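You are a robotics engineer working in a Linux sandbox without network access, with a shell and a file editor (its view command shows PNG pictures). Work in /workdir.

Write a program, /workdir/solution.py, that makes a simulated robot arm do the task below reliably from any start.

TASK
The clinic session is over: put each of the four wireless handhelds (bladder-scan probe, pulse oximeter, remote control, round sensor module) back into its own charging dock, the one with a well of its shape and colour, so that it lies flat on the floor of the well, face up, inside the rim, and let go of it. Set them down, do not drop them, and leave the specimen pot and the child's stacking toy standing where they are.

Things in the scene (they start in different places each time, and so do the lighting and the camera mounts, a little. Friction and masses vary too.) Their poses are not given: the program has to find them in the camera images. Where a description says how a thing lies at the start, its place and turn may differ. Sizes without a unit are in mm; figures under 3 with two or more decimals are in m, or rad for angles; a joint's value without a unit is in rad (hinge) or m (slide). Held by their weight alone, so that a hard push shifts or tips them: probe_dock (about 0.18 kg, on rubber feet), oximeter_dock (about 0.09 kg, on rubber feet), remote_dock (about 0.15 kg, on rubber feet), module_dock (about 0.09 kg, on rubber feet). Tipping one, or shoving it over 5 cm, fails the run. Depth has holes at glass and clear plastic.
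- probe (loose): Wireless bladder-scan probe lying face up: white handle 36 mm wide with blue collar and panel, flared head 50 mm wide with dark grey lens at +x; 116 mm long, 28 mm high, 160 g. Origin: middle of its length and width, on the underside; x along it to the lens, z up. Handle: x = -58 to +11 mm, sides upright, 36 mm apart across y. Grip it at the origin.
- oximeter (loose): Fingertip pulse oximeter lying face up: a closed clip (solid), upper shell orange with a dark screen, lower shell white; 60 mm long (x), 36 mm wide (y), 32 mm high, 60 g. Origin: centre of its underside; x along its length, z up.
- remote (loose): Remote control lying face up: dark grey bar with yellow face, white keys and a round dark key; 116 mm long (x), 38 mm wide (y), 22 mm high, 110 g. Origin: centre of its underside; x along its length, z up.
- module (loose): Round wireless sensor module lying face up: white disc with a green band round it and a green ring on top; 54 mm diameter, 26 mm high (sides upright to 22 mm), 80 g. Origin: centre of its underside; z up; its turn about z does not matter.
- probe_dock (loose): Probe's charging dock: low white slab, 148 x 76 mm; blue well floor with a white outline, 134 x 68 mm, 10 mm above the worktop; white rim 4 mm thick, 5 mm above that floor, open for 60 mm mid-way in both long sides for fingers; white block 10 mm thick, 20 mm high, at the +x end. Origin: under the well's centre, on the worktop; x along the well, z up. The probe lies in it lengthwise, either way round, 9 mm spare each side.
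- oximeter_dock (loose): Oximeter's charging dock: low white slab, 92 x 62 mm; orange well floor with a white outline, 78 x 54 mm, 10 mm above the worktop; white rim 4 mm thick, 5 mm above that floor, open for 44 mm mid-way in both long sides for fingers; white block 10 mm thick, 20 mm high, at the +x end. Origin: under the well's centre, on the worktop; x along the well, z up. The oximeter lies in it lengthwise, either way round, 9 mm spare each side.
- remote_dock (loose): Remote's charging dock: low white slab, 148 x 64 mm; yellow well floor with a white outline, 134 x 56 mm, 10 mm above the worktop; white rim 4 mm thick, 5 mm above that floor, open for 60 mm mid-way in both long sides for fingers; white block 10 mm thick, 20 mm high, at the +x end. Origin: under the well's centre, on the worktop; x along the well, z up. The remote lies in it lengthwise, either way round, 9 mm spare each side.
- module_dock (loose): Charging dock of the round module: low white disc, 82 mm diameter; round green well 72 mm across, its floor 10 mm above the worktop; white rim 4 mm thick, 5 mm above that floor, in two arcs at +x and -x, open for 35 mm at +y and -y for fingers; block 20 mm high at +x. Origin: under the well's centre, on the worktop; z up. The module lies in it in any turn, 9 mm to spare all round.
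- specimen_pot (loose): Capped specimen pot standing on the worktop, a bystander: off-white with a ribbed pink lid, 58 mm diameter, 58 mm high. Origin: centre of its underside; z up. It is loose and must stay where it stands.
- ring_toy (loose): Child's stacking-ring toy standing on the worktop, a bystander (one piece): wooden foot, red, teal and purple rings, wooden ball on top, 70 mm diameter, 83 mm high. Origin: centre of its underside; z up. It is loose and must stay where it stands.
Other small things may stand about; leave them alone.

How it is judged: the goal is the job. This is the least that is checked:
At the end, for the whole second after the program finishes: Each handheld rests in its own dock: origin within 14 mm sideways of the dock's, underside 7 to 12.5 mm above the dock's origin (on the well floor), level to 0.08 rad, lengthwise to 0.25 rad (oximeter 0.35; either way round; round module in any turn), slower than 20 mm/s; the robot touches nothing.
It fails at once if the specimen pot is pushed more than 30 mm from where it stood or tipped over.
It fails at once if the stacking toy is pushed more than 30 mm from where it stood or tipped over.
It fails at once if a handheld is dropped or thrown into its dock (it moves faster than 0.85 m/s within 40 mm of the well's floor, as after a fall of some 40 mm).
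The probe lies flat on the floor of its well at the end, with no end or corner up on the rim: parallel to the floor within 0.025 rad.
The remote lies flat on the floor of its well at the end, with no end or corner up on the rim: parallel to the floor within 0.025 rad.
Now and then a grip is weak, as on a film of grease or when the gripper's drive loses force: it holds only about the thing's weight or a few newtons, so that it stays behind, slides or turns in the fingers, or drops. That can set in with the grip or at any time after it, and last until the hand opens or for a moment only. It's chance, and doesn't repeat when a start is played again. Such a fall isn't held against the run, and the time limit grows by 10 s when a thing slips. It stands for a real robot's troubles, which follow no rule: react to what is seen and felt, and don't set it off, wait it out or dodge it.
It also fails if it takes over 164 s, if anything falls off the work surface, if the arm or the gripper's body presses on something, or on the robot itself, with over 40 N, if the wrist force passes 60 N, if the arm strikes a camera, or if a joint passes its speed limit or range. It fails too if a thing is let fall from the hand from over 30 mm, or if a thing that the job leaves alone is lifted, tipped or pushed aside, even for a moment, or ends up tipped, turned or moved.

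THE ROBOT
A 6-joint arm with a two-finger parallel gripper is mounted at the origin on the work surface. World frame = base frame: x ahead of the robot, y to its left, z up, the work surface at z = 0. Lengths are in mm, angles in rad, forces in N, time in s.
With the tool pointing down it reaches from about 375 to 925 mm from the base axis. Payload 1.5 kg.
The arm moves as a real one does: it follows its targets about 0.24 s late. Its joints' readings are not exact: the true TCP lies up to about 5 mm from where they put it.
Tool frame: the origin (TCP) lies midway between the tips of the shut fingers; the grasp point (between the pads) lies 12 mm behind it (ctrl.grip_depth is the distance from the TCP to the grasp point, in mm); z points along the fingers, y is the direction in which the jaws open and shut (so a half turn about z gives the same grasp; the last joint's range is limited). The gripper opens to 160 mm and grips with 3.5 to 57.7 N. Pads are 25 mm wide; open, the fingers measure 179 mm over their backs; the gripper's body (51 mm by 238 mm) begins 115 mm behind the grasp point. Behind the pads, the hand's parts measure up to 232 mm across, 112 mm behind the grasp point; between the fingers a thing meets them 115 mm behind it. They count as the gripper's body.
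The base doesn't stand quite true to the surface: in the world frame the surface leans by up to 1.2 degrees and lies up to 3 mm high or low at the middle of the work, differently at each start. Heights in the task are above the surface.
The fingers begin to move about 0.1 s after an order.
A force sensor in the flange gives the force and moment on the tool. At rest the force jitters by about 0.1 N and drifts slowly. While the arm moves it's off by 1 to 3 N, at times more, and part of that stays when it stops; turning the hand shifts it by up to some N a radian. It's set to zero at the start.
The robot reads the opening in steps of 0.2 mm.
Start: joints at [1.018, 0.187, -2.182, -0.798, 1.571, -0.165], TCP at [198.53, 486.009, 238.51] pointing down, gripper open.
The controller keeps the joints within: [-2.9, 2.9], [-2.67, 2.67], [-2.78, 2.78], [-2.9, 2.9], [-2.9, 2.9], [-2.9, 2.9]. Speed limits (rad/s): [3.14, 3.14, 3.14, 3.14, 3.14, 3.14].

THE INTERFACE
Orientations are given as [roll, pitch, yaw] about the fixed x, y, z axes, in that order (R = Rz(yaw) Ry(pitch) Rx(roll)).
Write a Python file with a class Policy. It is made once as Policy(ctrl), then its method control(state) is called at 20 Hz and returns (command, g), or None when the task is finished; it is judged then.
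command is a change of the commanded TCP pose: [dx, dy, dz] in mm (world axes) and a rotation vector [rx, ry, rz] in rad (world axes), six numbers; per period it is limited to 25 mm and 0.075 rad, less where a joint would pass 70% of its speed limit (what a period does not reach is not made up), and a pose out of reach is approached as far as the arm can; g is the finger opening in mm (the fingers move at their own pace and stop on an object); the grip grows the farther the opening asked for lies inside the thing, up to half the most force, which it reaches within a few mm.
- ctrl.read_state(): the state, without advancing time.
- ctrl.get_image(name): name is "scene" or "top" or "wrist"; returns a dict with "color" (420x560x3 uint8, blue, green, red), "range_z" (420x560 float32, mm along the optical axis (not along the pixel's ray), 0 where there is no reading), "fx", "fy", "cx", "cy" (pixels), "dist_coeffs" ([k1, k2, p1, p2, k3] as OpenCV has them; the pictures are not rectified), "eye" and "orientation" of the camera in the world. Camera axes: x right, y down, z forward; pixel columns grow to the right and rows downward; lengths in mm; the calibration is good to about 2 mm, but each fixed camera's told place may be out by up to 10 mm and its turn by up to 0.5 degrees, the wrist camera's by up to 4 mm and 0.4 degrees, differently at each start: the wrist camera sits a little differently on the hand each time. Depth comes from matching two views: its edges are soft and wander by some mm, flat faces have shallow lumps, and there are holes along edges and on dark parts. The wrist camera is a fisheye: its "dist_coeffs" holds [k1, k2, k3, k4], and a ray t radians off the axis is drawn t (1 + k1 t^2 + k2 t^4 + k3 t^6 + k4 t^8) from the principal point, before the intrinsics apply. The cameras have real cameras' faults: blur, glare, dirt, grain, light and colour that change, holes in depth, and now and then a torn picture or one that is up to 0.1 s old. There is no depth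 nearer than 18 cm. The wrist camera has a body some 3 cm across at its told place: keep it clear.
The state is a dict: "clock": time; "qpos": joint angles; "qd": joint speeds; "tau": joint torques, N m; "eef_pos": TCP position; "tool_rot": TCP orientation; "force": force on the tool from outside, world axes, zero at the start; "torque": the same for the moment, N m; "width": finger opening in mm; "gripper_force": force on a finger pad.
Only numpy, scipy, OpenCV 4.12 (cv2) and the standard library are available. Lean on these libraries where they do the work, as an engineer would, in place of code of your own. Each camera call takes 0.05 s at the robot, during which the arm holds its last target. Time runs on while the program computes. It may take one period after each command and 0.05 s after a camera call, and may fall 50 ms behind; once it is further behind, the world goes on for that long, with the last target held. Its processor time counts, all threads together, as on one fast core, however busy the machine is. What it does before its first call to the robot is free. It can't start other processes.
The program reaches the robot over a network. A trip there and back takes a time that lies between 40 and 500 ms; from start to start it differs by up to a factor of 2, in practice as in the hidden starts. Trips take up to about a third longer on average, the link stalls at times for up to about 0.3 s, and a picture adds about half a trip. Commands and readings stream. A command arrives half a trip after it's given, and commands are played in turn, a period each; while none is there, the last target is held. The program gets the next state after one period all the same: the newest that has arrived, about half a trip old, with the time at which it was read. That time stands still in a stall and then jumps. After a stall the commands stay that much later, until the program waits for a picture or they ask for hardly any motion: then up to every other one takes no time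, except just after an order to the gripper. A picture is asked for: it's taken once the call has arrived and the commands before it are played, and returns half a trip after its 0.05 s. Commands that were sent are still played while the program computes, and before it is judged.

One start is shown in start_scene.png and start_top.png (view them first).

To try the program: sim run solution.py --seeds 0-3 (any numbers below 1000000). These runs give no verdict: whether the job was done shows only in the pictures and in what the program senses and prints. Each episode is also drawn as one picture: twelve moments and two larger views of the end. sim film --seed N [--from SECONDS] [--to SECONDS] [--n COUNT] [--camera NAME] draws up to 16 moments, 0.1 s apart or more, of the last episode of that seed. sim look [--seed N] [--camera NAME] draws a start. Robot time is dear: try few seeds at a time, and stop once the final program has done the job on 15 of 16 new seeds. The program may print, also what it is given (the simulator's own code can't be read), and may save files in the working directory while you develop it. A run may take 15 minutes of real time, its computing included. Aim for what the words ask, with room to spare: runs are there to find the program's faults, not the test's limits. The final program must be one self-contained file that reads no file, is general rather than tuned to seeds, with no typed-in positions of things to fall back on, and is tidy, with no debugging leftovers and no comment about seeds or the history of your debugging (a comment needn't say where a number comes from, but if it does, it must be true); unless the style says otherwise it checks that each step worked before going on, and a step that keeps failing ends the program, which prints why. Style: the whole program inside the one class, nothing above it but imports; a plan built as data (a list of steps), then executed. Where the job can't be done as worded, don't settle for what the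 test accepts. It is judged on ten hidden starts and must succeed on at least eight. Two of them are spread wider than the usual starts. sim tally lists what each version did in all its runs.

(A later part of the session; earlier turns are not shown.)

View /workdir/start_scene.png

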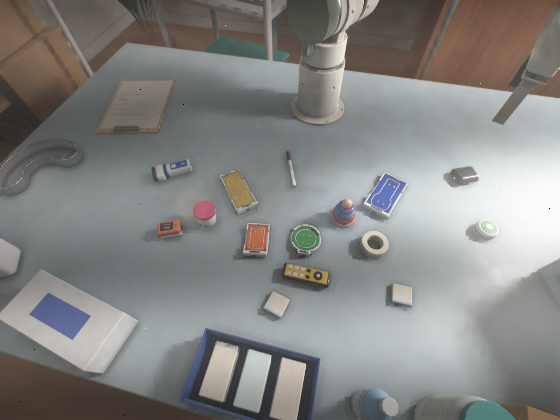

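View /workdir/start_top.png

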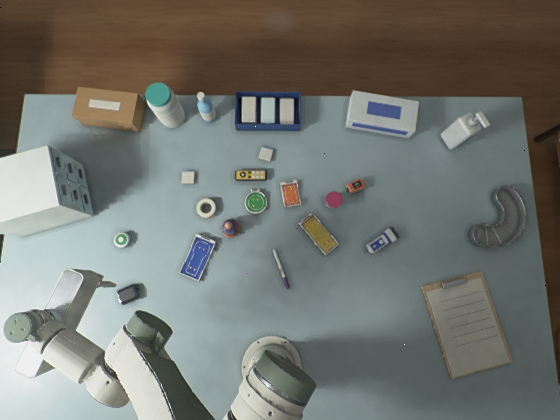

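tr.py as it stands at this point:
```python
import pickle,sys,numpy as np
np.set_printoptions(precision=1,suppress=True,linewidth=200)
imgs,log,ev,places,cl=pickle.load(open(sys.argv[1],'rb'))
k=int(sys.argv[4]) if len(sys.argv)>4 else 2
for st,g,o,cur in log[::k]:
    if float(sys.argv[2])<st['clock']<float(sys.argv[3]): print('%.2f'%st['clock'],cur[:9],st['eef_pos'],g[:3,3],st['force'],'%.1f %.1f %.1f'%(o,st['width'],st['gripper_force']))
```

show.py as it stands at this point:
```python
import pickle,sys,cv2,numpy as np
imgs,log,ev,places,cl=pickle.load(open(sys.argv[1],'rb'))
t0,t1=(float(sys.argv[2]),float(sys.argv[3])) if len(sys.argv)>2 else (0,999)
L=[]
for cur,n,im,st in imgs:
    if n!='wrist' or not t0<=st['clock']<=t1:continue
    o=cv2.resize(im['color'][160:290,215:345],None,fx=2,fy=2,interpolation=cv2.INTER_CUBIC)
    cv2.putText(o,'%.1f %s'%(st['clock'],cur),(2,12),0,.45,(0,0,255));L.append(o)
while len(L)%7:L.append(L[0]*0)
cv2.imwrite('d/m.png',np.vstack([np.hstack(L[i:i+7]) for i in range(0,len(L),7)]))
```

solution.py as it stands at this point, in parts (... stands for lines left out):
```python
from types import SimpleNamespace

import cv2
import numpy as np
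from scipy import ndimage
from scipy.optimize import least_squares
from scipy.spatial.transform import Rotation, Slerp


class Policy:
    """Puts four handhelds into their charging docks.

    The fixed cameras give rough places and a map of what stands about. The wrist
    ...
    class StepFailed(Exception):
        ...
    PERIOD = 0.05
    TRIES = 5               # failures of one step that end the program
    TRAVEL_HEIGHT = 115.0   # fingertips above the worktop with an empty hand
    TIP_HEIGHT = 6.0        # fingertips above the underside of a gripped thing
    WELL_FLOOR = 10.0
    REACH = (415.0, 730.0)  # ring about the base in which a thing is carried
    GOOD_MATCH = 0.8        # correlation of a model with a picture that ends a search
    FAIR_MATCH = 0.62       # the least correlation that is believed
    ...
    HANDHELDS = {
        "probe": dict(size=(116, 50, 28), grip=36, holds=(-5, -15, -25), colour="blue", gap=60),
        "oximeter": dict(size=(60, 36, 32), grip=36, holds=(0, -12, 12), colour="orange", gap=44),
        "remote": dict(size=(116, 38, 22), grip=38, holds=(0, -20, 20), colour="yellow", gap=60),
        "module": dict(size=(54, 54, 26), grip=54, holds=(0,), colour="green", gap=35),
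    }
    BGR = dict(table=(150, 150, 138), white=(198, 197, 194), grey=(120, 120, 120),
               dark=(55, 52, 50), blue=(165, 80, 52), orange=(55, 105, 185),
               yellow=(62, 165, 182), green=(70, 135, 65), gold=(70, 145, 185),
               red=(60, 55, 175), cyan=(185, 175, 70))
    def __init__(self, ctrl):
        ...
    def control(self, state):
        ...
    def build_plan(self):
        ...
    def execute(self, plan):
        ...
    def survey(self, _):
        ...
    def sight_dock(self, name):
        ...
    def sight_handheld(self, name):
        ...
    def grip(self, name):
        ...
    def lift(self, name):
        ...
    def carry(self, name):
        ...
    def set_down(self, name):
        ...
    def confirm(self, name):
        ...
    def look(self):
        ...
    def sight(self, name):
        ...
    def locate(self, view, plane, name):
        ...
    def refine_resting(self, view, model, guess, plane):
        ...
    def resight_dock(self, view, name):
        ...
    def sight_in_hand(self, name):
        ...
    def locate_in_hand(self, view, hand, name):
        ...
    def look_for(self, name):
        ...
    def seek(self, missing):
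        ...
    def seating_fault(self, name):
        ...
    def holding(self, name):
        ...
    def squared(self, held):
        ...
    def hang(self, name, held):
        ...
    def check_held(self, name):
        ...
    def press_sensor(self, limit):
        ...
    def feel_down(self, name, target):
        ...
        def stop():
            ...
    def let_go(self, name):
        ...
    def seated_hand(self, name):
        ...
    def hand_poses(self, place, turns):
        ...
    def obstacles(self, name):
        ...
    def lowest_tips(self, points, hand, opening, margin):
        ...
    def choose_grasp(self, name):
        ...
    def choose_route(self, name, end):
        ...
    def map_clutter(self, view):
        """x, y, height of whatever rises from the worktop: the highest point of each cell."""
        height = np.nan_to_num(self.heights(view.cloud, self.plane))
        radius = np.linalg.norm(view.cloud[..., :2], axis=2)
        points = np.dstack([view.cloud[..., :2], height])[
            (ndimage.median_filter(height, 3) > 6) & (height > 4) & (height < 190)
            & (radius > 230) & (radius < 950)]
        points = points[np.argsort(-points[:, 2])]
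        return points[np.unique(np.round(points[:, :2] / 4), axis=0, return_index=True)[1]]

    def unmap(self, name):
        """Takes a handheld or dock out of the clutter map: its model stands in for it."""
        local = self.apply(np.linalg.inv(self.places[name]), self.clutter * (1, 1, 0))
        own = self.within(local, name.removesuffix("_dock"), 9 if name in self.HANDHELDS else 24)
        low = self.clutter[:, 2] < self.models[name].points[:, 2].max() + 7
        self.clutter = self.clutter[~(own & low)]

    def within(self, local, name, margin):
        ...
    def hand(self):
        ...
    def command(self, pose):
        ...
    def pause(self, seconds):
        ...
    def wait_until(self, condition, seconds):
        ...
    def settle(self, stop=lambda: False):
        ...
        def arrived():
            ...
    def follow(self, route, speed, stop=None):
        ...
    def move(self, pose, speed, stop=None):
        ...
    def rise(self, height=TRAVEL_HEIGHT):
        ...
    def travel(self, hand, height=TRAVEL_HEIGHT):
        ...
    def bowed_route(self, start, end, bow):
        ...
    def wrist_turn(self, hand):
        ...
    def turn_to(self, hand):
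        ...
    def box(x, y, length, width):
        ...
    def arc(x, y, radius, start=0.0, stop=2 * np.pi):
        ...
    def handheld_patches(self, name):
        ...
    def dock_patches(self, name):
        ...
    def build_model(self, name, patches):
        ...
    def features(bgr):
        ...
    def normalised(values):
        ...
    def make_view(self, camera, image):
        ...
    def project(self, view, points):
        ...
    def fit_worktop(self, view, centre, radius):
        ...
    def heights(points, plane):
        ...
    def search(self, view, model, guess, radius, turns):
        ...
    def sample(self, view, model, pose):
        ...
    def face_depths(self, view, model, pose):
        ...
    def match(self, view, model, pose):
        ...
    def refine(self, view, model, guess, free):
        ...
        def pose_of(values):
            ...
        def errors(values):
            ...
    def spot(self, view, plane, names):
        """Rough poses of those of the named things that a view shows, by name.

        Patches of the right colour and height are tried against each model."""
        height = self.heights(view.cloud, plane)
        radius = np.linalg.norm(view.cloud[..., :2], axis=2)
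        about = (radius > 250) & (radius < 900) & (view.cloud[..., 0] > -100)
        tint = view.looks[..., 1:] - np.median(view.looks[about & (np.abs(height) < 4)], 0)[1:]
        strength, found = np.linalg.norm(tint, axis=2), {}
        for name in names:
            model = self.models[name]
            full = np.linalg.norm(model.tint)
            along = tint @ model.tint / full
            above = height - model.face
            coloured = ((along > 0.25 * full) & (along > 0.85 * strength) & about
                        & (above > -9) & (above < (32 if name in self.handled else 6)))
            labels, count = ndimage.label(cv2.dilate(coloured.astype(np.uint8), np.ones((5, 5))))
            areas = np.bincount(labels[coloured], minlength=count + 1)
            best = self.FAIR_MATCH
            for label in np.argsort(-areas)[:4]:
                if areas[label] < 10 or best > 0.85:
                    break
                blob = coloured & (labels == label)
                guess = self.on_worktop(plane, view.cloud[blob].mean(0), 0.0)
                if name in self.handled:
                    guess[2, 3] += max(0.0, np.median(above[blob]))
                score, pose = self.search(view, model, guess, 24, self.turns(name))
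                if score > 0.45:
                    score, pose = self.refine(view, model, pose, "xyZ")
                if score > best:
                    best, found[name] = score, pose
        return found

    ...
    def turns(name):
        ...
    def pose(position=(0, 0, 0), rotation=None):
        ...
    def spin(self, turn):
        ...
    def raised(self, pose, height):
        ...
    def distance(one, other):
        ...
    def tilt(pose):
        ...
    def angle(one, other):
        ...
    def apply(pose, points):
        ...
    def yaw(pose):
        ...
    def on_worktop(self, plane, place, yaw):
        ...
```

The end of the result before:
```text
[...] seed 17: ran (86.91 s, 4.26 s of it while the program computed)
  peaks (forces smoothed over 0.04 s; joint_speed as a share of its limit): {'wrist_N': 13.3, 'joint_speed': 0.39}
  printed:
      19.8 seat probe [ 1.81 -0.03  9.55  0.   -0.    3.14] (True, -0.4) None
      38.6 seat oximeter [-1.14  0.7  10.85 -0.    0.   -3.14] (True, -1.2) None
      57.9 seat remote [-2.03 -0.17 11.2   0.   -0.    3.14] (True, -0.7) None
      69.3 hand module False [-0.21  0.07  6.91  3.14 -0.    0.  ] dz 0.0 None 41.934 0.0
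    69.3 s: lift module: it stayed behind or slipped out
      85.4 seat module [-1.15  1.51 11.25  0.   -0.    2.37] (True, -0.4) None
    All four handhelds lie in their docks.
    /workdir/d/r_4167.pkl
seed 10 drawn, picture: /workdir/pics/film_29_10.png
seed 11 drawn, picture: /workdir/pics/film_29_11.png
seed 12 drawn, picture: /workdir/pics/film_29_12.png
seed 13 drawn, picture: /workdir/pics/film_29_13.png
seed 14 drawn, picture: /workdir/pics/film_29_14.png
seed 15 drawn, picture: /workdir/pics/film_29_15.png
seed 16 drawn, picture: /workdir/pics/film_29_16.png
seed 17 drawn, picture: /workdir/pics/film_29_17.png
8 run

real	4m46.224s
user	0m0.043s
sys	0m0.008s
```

```bash
cd /workdir; python3 tr.py d/r_92906.pkl 15.5 20 4; python3 tr.py d/r_79087.pkl 73.5 79.5 4; cat > t6.py <<'E'
import pickle,glob,numpy as np
from solution import *
P=Policy(None)
for f in sorted(glob.glob('d/r_*.pkl')):
    imgs,log,ev,places,cl=pickle.load(open(f,'rb'))
    A=np.array([T[:3,3] for k,T in places.items() if k.endswith('dock')]);pl=np.linalg.lstsq(np.c_[A[:,:2],np.ones(4)],A[:,2],rcond=1e-4)[0]
    pts=cl.copy();pts[:,2]+=pts[:,:2]@pl[:2]+pl[2];best={}
    for st,g,o,cur in log:
        P.state=st;L=P.apply(np.linalg.inv(P.hand()),pts[np.linalg.norm(pts[:,:2]-st['eef_pos'][:2],axis=1)<200]);w=st['width']/2
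        if not len(L):continue
        B=[((0,w+5,-60),(12.5,5,60)),((0,-w-5,-60),(12.5,5,60)),((0,0,-170),(26,119,46))]
        if cur.split()[0] in('lift','carry','set_down'):
            l,b,h=P.HANDHELDS[cur.split()[1]]['size'];B.append(((0,0,7-h/2),(l/2,b/2,h/2)))
        for c,h in B:
            d=np.linalg.norm(np.maximum(np.c_[abs(L[:,:2]-c[:2])-h[:2],L[:,2]-c[2]-h[2]],0),axis=1).min()
            if d<best.get(cur,99):best[cur]=d
    print(f,[(k,round(v)) for k,v in sorted(best.items(),key=lambda x:x[1])[:4]])
E
python3 t6.py
```

```text
15.64 carry pro [491.   94.6  58.8] [544.4 162.9  50.3] [-0.   0.4 -1.6] 24.0 35.9 28.8
15.84 carry pro [514.5 123.5  55. ] [561.  189.1  50.7] [-0.4  0.8 -1.7] 24.0 35.9 28.9
16.04 carry pro [535.6 153.4  50.1] [564.6 195.   50.8] [-1.2  0.7 -1.5] 24.0 35.9 28.9
16.23 set_down  [553.  180.   49.8] [564.6 195.   50.8] [ 0.4  0.6 -1. ] 24.0 35.9 28.8
16.43 set_down  [561.2 192.   50. ] [564.6 195.   50.8] [ 0.1  0.5 -1.5] 24.0 35.9 28.8
16.95 set_down  [564.3 194.9  50.5] [564.4 195.1  45.7] [-0.4  0.3 -1.2] 24.0 35.9 28.8
17.15 set_down  [564.5 195.1  50.5] [564.  195.4  29.4] [-0.1  0.4 -1.4] 24.0 35.9 28.9
17.35 set_down  [564.9 195.4  46.5] [563.9 195.5  27.4] [-0.1  0.7 -0.4] 24.0 35.9 28.8
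17.55 set_down  [563.1 195.3  32.3] [563.9 195.5  27.4] [-0.2  0.6 -2.1] 24.0 35.9 28.9
17.75 set_down  [563.7 195.6  28. ] [563.7 195.6  27.4] [-0.7  1.1 -1.5] 24.0 35.9 28.9
17.95 set_down  [564.1 195.7  27.8] [563.7 195.5  26.7] [-0.9  0.6 -1.5] 24.0 35.9 28.8
18.15 set_down  [564.1 195.7  27.5] [563.8 195.5  24.8] [-0.3  0.5 -1.6] 24.0 35.9 28.8
18.35 set_down  [563.9 195.7  26.8] [563.8 195.5  22.7] [-0.3  0.3 -1.4] 24.0 35.9 28.9
18.55 set_down  [563.9 195.6  25. ] [563.9 195.5  20.5] [ 0.1  0.5 -1.4] 24.0 35.9 28.8
18.75 set_down  [563.9 195.7  23. ] [563.9 195.5  18.8] [-0.1  0.6 -0.8] 24.0 35.9 28.8
18.95 set_down  [565.6 195.8  22.4] [563.9 195.5  22.7] [-2.1  0.7  6.8] 24.0 35.9 28.9
19.15 set_down  [566.3 196.1  21.4] [563.9 195.5  22.7] [-1.8  1.3  6.9] 54.0 35.9 28.9
19.35 set_down  [565.3 195.7  21.9] [563.9 195.5  22.7] [0.5 0.4 1. ] 54.0 35.9 28.8
19.55 confirm p [563.8 195.6  21.8] [563.9 195.5  23.9] [-0.1  0.5  0. ] 54.0 52.8 0.0
19.75 confirm p [564.1 195.7  22.3] [563.9 195.5  47. ] [-0.   0.6 -0.1] 54.0 54.0 0.0
19.95 confirm p [563.4 195.5  23.3] [563.9 195.5  90.8] [-0.1  0.8 -0.9] 54.0 54.0 0.0
73.62 set_down  [ 617.3 -190.7   33.5] [ 617.9 -190.9   26. ] [ 0.5 -1.2 -1.2] 42.0 53.0 13.7
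73.83 set_down  [ 617.3 -190.7   26.4] [ 617.9 -190.9   26. ] [ 0.2 -1.2 -0.5] 42.0 53.0 13.7
74.03 set_down  [ 618.  -191.1   26.3] [ 617.7 -190.9   25.6] [ 0.4 -0.7 -0.3] 42.0 53.0 13.7
74.22 set_down  [ 618.  -191.1   26. ] [ 617.7 -190.9   23.9] [ 0.6 -1.  -0.9] 42.0 53.0 13.7
74.42 set_down  [ 617.9 -191.    25.5] [ 617.8 -190.9   21.8] [ 1.  -0.5 -0.3] 42.0 53.0 13.7
74.62 set_down  [ 617.8 -191.    23.9] [ 617.8 -190.9   19.7] [ 1.  -1.5 -0.8] 42.0 53.0 13.7
74.83 set_down  [ 617.9 -191.    21.9] [ 617.9 -190.9   17.7] [ 0.5 -1.5 -0.3] 42.0 53.0 13.7
75.03 set_down  [ 617.9 -191.    19.9] [ 617.9 -190.9   17. ] [ 0.8 -1.6 -0.7] 42.0 53.0 13.7
75.22 set_down  [ 618.  -191.    17.9] [ 617.9 -190.9   17. ] [ 0.6 -1.3 -0.4] 42.0 53.0 13.7
75.42 set_down  [ 618.  -191.1   16.9] [ 617.9 -190.9   16.6] [ 0.7 -1.2 -0.5] 42.0 53.0 13.7
75.62 set_down  [ 618.1 -191.1   16.7] [ 617.9 -190.9   16. ] [ 0.7 -1.2 -0.6] 42.0 53.0 13.7
75.83 set_down  [ 618.1 -191.1   16.4] [ 617.9 -190.9   15.4] [ 0.2 -1.  -0.4] 42.0 53.0 13.7
76.03 set_down  [ 618.  -191.1   15.8] [ 617.9 -190.9   14.8] [ 0.3 -1.   0.6] 42.0 53.0 13.7
76.22 set_down  [ 618.5 -191.3   15.6] [ 617.9 -190.9   14.2] [ 0.3 -1.6  1.7] 42.0 53.0 13.7
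76.42 set_down  [ 618.4 -191.2   15. ] [ 617.9 -190.9   13.6] [ 0.9 -1.8  1.7] 42.0 53.0 13.7
76.62 set_down  [ 618.2 -191.1   14.2] [ 617.9 -190.9   13. ] [ 0.8 -2.2  1.3] 42.0 53.0 13.7
76.83 set_down  [ 618.1 -191.    13.4] [ 617.9 -190.9   12.4] [ 0.5 -2.2  1.3] 42.0 53.0 13.7
77.03 set_down  [ 618.1 -190.9   12.8] [ 617.9 -190.9   11.8] [ 0.6 -1.9  1.4] 42.0 53.0 13.7
77.22 set_down  [ 618.1 -190.9   12.2] [ 617.9 -190.9   11.2] [ 1.  -2.5  2. ] 42.0 53.0 13.7
77.42 set_down  [ 618.1 -190.9   11.6] [ 617.9 -190.9   10.6] [ 1.1 -2.1  1.9] 42.0 53.0 13.7
77.62 set_down  [ 618.1 -190.9   11. ] [ 617.9 -190.9   10.1] [ 1.1 -1.9  1.5] 42.0 53.3 13.7
77.83 set_down  [ 618.1 -190.9   10.4] [ 617.9 -190.9   10. ] [ 1.2 -1.8  1.6] 42.0 53.3 13.7
78.03 set_down  [ 618.1 -190.9    9.9] [ 617.9 -190.9   10. ] [ 0.8 -1.6  1.4] 42.0 53.3 13.7
78.22 set_down  [ 618.1 -190.9    9.7] [ 617.9 -190.9   10. ] [ 1.  -1.9  1.5] 42.0 53.3 13.7
78.42 set_down  [ 618.1 -190.9    9.7] [ 617.9 -190.9   10. ] [ 0.6 -2.   1.5] 42.0 53.3 13.7
78.62 set_down  [ 618.1 -190.9    9.7] [ 617.9 -190.9   10. ] [ 0.8 -2.   1.5] 72.0 53.3 13.7
78.83 set_down  [ 618.1 -190.9    9.7] [ 617.9 -190.9   10. ] [ 1.1 -2.1  1.4] 72.0 53.3 13.7
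79.03 confirm m [ 617.9 -190.6    9.3] [ 617.9 -190.9   11.3] [ 1.1 -1.6  0.5] 72.0 70.6 0.0
79.22 confirm m [ 617.9 -190.6    9.3] [ 617.9 -190.9   35. ] [ 0.6 -1.6  0.5] 72.0 72.1 0.0
79.42 confirm m [ 617.6 -190.6    9.8] [ 617.9 -190.9   80.8] [ 0.6 -1.3 -1. ] 72.0 72.1 0.0
d/r_23146.pkl [('lift probe', 0), ('carry probe', 0), ('grip oximeter', 0), ('lift oximeter', 0)]
d/r_28579.pkl [('lift probe', 0), ('carry probe', 0), ('lift oximeter', 0), ('carry oximeter', 0)]
d/r_4167.pkl [('lift remote', 0), ('carry remote', 0), ('grip oximeter', 1), ('grip remote', 2)]
d/r_68881.pkl [('lift probe', 0), ('carry probe', 0), ('lift remote', 0), ('carry remote', 0)]
d/r_74937.pkl [('lift probe', 0), ('carry probe', 0), ('grip oximeter', 0), ('lift oximeter', 0)]
d/r_79087.pkl [('lift oximeter', 0), ('carry oximeter', 0), ('lift remote', 0), ('carry remote', 0)]
d/r_85915.pkl [('lift probe', 0), ('carry probe', 0), ('grip oximeter', 0), ('lift oximeter', 0)]
d/r_92906.pkl [('lift probe', 0), ('carry probe', 0), ('lift remote', 0), ('carry remote', 0)]
```

```bash
cd /workdir; cat > t7.py <<'E'
import pickle,glob,numpy as np,cv2
from solution import *
P=Policy(None);out=[]
for f in sorted(glob.glob('d/r_*.pkl'))[:6]:
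    imgs,log,ev,places,cl=pickle.load(open(f,'rb'))
    im=np.zeros((520,950,3),'u1');px=lambda p:(int(475-p[1]*.75),int(680-p[0]*.75))
    for p in cl[::-1]:
        cv2.circle(im,px(p),1,cv2.applyColorMap(np.uint8([[min(255,p[2]*3+20)]]),cv2.COLORMAP_TURBO)[0,0].tolist(),-1)
    for k,T in places.items():
        if k.endswith('dock'):
            for p in P.apply(T,P.models[k].points[::7]):im[px(p)[::-1]]=120
    for st,g,o,cur in log:
        if cur.split()[0] in('carry','lift'):cv2.circle(im,px(g[:3,3]),1,(255,255,255))
    out.append(im)
cv2.imwrite('d/m.png',np.vstack([np.hstack(out[i:i+2]) for i in(0,2,4)]))
E
python3 t7.py
```

View /workdir/d/m.png

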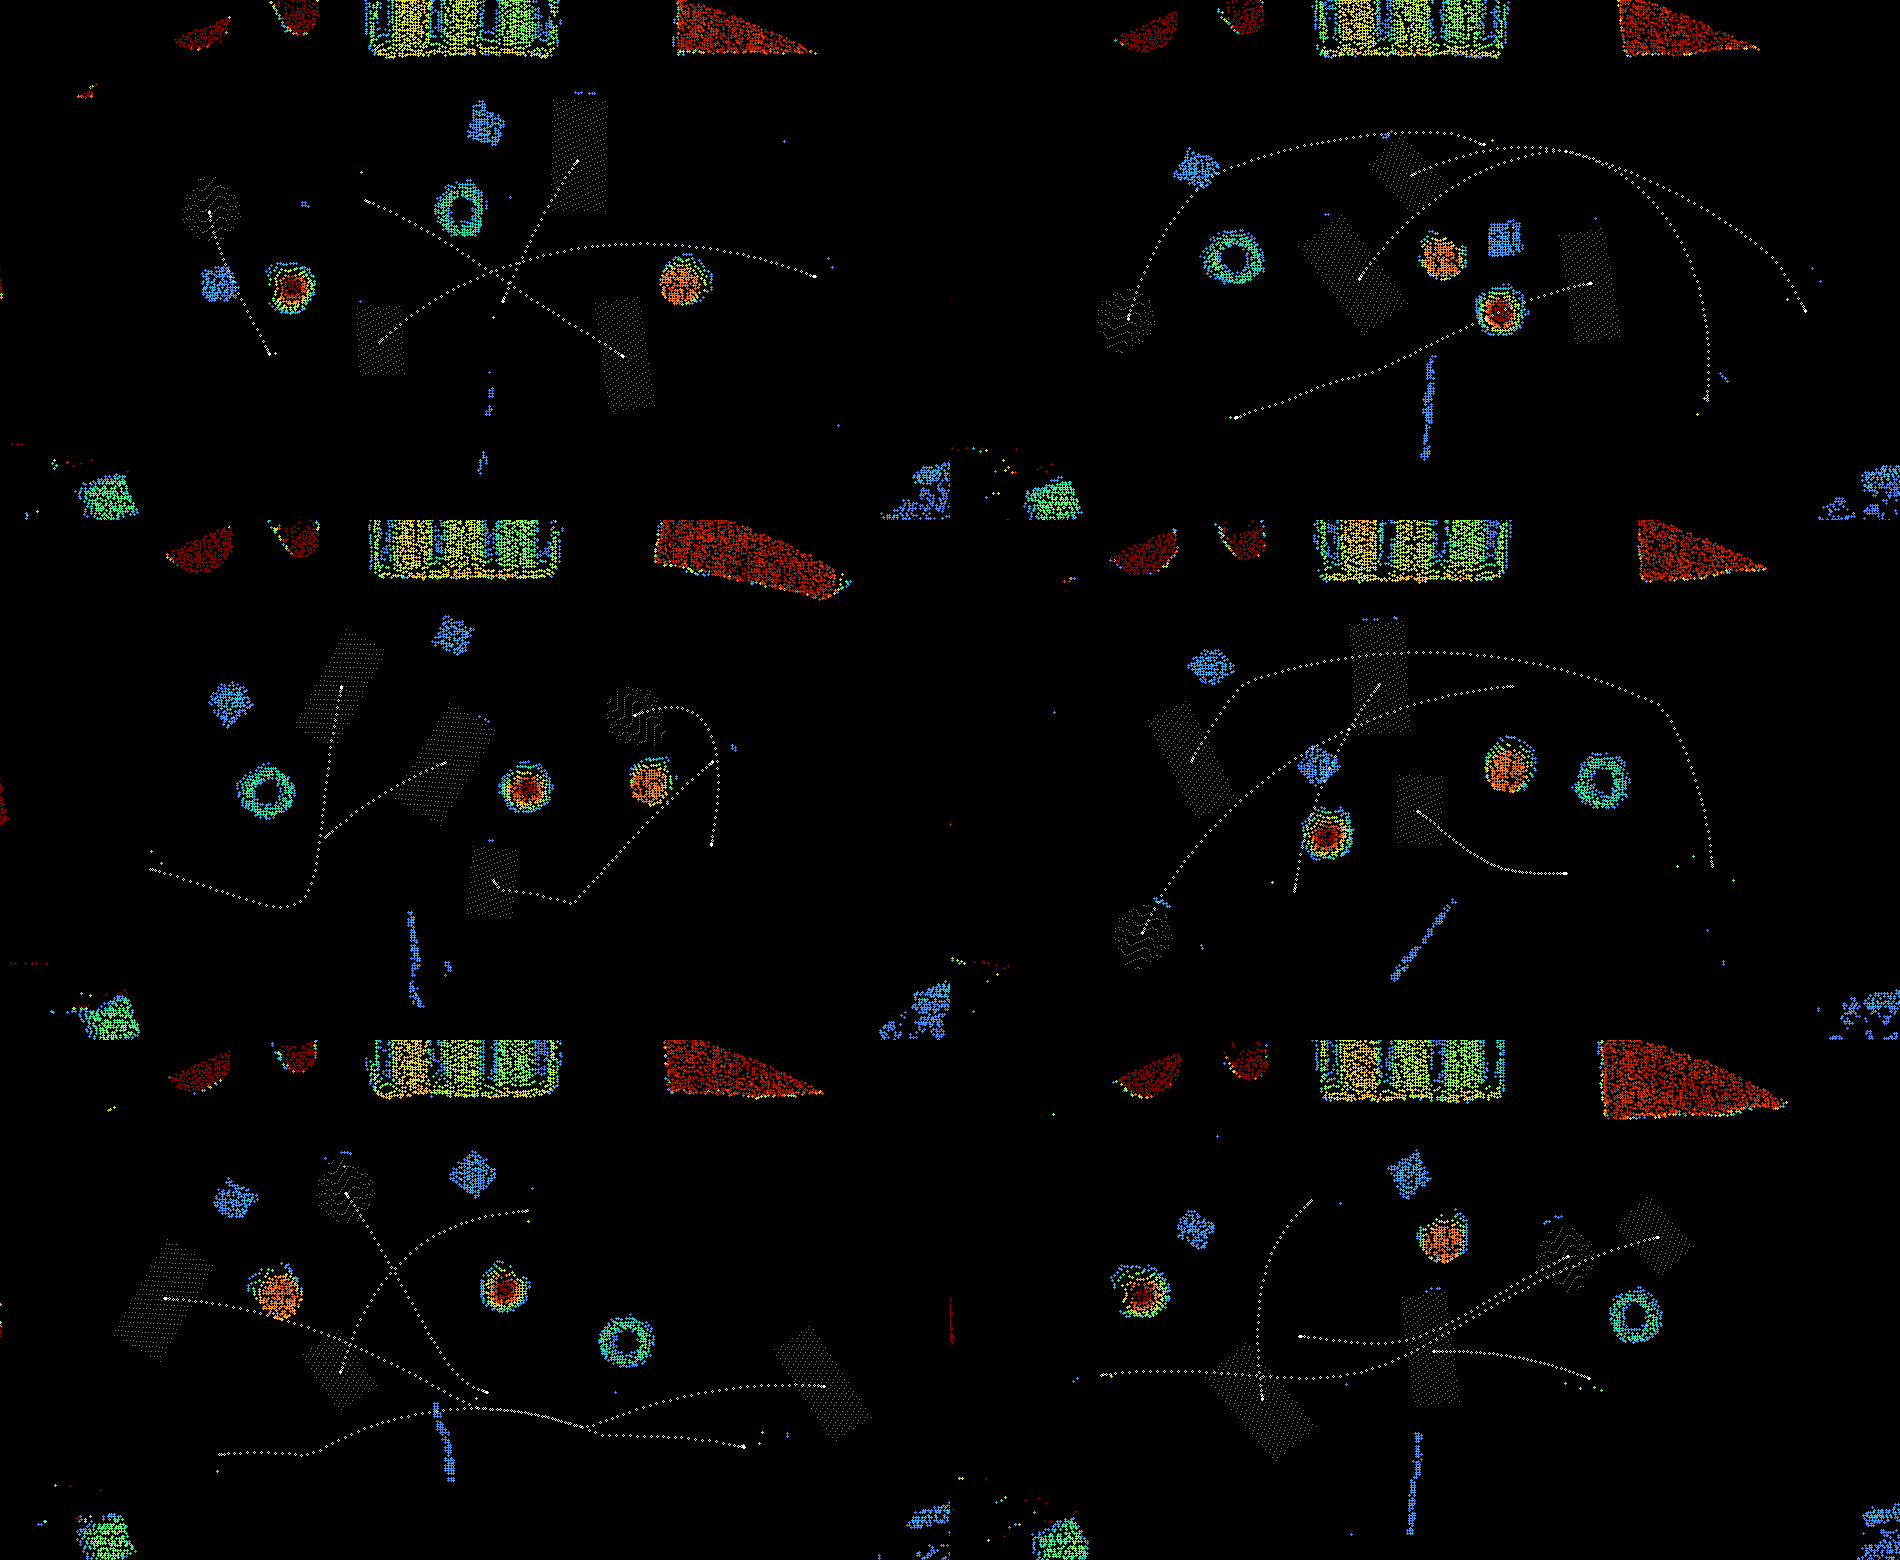

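```bash
cd /workdir; python3 - <<'E'
exec(open('ed.py').read())
rep('''        radius = np.linalg.norm(view.cloud[..., :2], axis=2)
        points = np.dstack([view.cloud[..., :2], height])[
            (ndimage.median_filter(height, 3) > 6) & (height > 4) & (height < 190)
            & (radius > 230) & (radius < 950)]
''','''        smooth, radius = ndimage.median_filter(height, 3), np.linalg.norm(view.cloud[..., :2], axis=2)
        points = np.dstack([view.cloud[..., :2], smooth])[
            (smooth > 5.5) & (smooth < 190) & (np.abs(height - smooth) < 6)
            & (radius > 230) & (radius < 950)]
''')
rep('''        low = self.clutter[:, 2] < self.models[name].points[:, 2].max() + 7
        self.clutter = self.clutter[~(own & low)]
''','''        low = self.clutter[:, 2] < self.models[name].points[:, 2].max() + 12
        rest = self.clutter[~(own & low)]
        neighbours = KDTree(rest[:, :2]).query_ball_point(rest[:, :2], 10, return_length=True)
        self.clutter = rest[neighbours > 3]
''')
rep('''its model stands in for it."""''','''its model stands in for it.

        Lone points go too: they are depth noise."""''')
rep("from scipy.spatial.transform","from scipy.spatial import KDTree\nfrom scipy.spatial.transform")
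save()
t=open('t6.py').read()
t=t.replace("    A=np","""    from scipy.spatial import KDTree
    cl=cl[KDTree(cl).query_ball_point(cl,9,return_length=True)>3]
    A=np""")
open('t6.py','w').write(t)
E
python3 t6.py; python3 show.py d/r_92906.pkl 0 23
cat > t8.py <<'E'
import pickle,glob,numpy as np,cv2,time
from solution import *
np.set_printoptions(precision=2,suppress=True,linewidth=200)
def fix(im): return dict(im,range_z=im['range_z'].astype('f4')/10)
out=[]
for f in sorted(glob.glob('d/r_*.pkl')):
    imgs,log,ev,places,cl=pickle.load(open(f,'rb'));P=Policy(None)
    v=P.make_view('top',fix(imgs[0][2]));P.plane=P.fit_worktop(v,np.array([450,0]),450)
    P.clutter=P.map_clutter(v);P.places=P.spot(v,P.plane,P.models);t=time.time()
    for k in list(P.places)*2:P.unmap(k)
    print(f,np.array([P.match(v,P.models[k],T) for k,T in P.places.items()]),round(time.time()-t,2))
    im=np.zeros((390,950,3),'u1');px=lambda p:(int(475-p[1]*.75),int(600-p[0]*.75))
    for p in P.clutter[::-1]: cv2.circle(im,px(p),1,cv2.applyColorMap(np.uint8([[min(255,p[2]*3+20)]]),cv2.COLORMAP_TURBO)[0,0].tolist(),-1)
    for k,T in P.places.items():
        for p in P.apply(T,P.models[k].points[::3]):cv2.circle(im,px(p),0,(110,110,110))
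    out.append(im)
    # best false match once the true things are painted out
    for k,T in P.places.items():
        v=P.make_view('top',fix(imgs[0][2]));v.cloud[np.linalg.norm(v.cloud[...,:2]-T[:2,3],axis=2)<75]=np.nan
        g=P.spot(v,P.plane,[k])
        if g and P.distance(g[k],T)>40:print('   false',k,g[k][:2,3],round(P.match(v,P.models[k],g[k]),2))
cv2.imwrite('d/b.png',np.vstack([np.hstack(out[i:i+2]) for i in(0,2,4,6)]))
E
python3 t8.py
```

View /workdir/d/b.png

View /workdir/d/m.png

```text
d/r_23146.pkl [('lift module', 21), ('carry module', 24), ('carry oximeter', 24), ('carry remote', 25)]
d/r_28579.pkl [('carry remote', 19), ('carry module', 21), ('carry probe', 26), ('set_down oximeter', 28)]
d/r_4167.pkl [('grip oximeter', 1), ('lift oximeter', 4), ('carry oximeter', 21), ('carry module', 22)]
d/r_68881.pkl [('grip probe', 7), ('set_down module', 18), ('carry probe', 20), ('carry module', 21)]
d/r_74937.pkl [('grip module', 15), ('carry probe', 19), ('set_down module', 24), ('carry remote', 29)]
d/r_79087.pkl [('grip remote', 25), ('sight_handheld oximeter', 32), ('confirm oximeter', 35), ('lift remote', 36)]
d/r_85915.pkl [('carry remote', 22), ('grip probe', 30), ('carry probe', 33), ('lift probe', 34)]
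d/r_92906.pkl [('confirm remote', 6), ('set_down remote', 10), ('carry remote', 16), ('carry probe', 22)]
d/r_23146.pkl [0.9  0.76 0.72 0.84 0.72 0.85 0.91 0.8 ] 0.25
   false oximeter_dock [ 410.52 -191.04] 0.7
d/r_28579.pkl [0.92 0.87 0.8  0.85 0.74 0.83 0.9  0.82] 0.14
   false oximeter_dock [ 501.38 -222.05] 0.66
d/r_4167.pkl [0.92 0.86 0.75 0.84 0.71 0.83 0.93 0.74] 0.15
   false oximeter_dock [643.61 203.48] 0.7
d/r_68881.pkl [0.91 0.83 0.81 0.87 0.76 0.79 0.94 0.83] 0.14
   false oximeter_dock [598.92 331.  ] 0.67
d/r_74937.pkl [0.93 0.86 0.71 0.86 0.72 0.82 0.93 0.79] 0.23
   false oximeter_dock [ 423.63 -468.78] 0.67
d/r_79087.pkl [0.88 0.87 0.74 0.82 0.73 0.83 0.92 0.81] 0.24
   false oximeter_dock [461.07  -6.73] 0.67
d/r_85915.pkl [0.92 0.84 0.78 0.85 0.7  0.83 0.9  0.8 ] 0.24
   false oximeter_dock [408.3  286.99] 0.67
d/r_92906.pkl [0.91 0.86 0.76 0.86 0.74 0.81 0.92 0.82] 0.15
   false oximeter_dock [ 520.59 -436.43] 0.7
```

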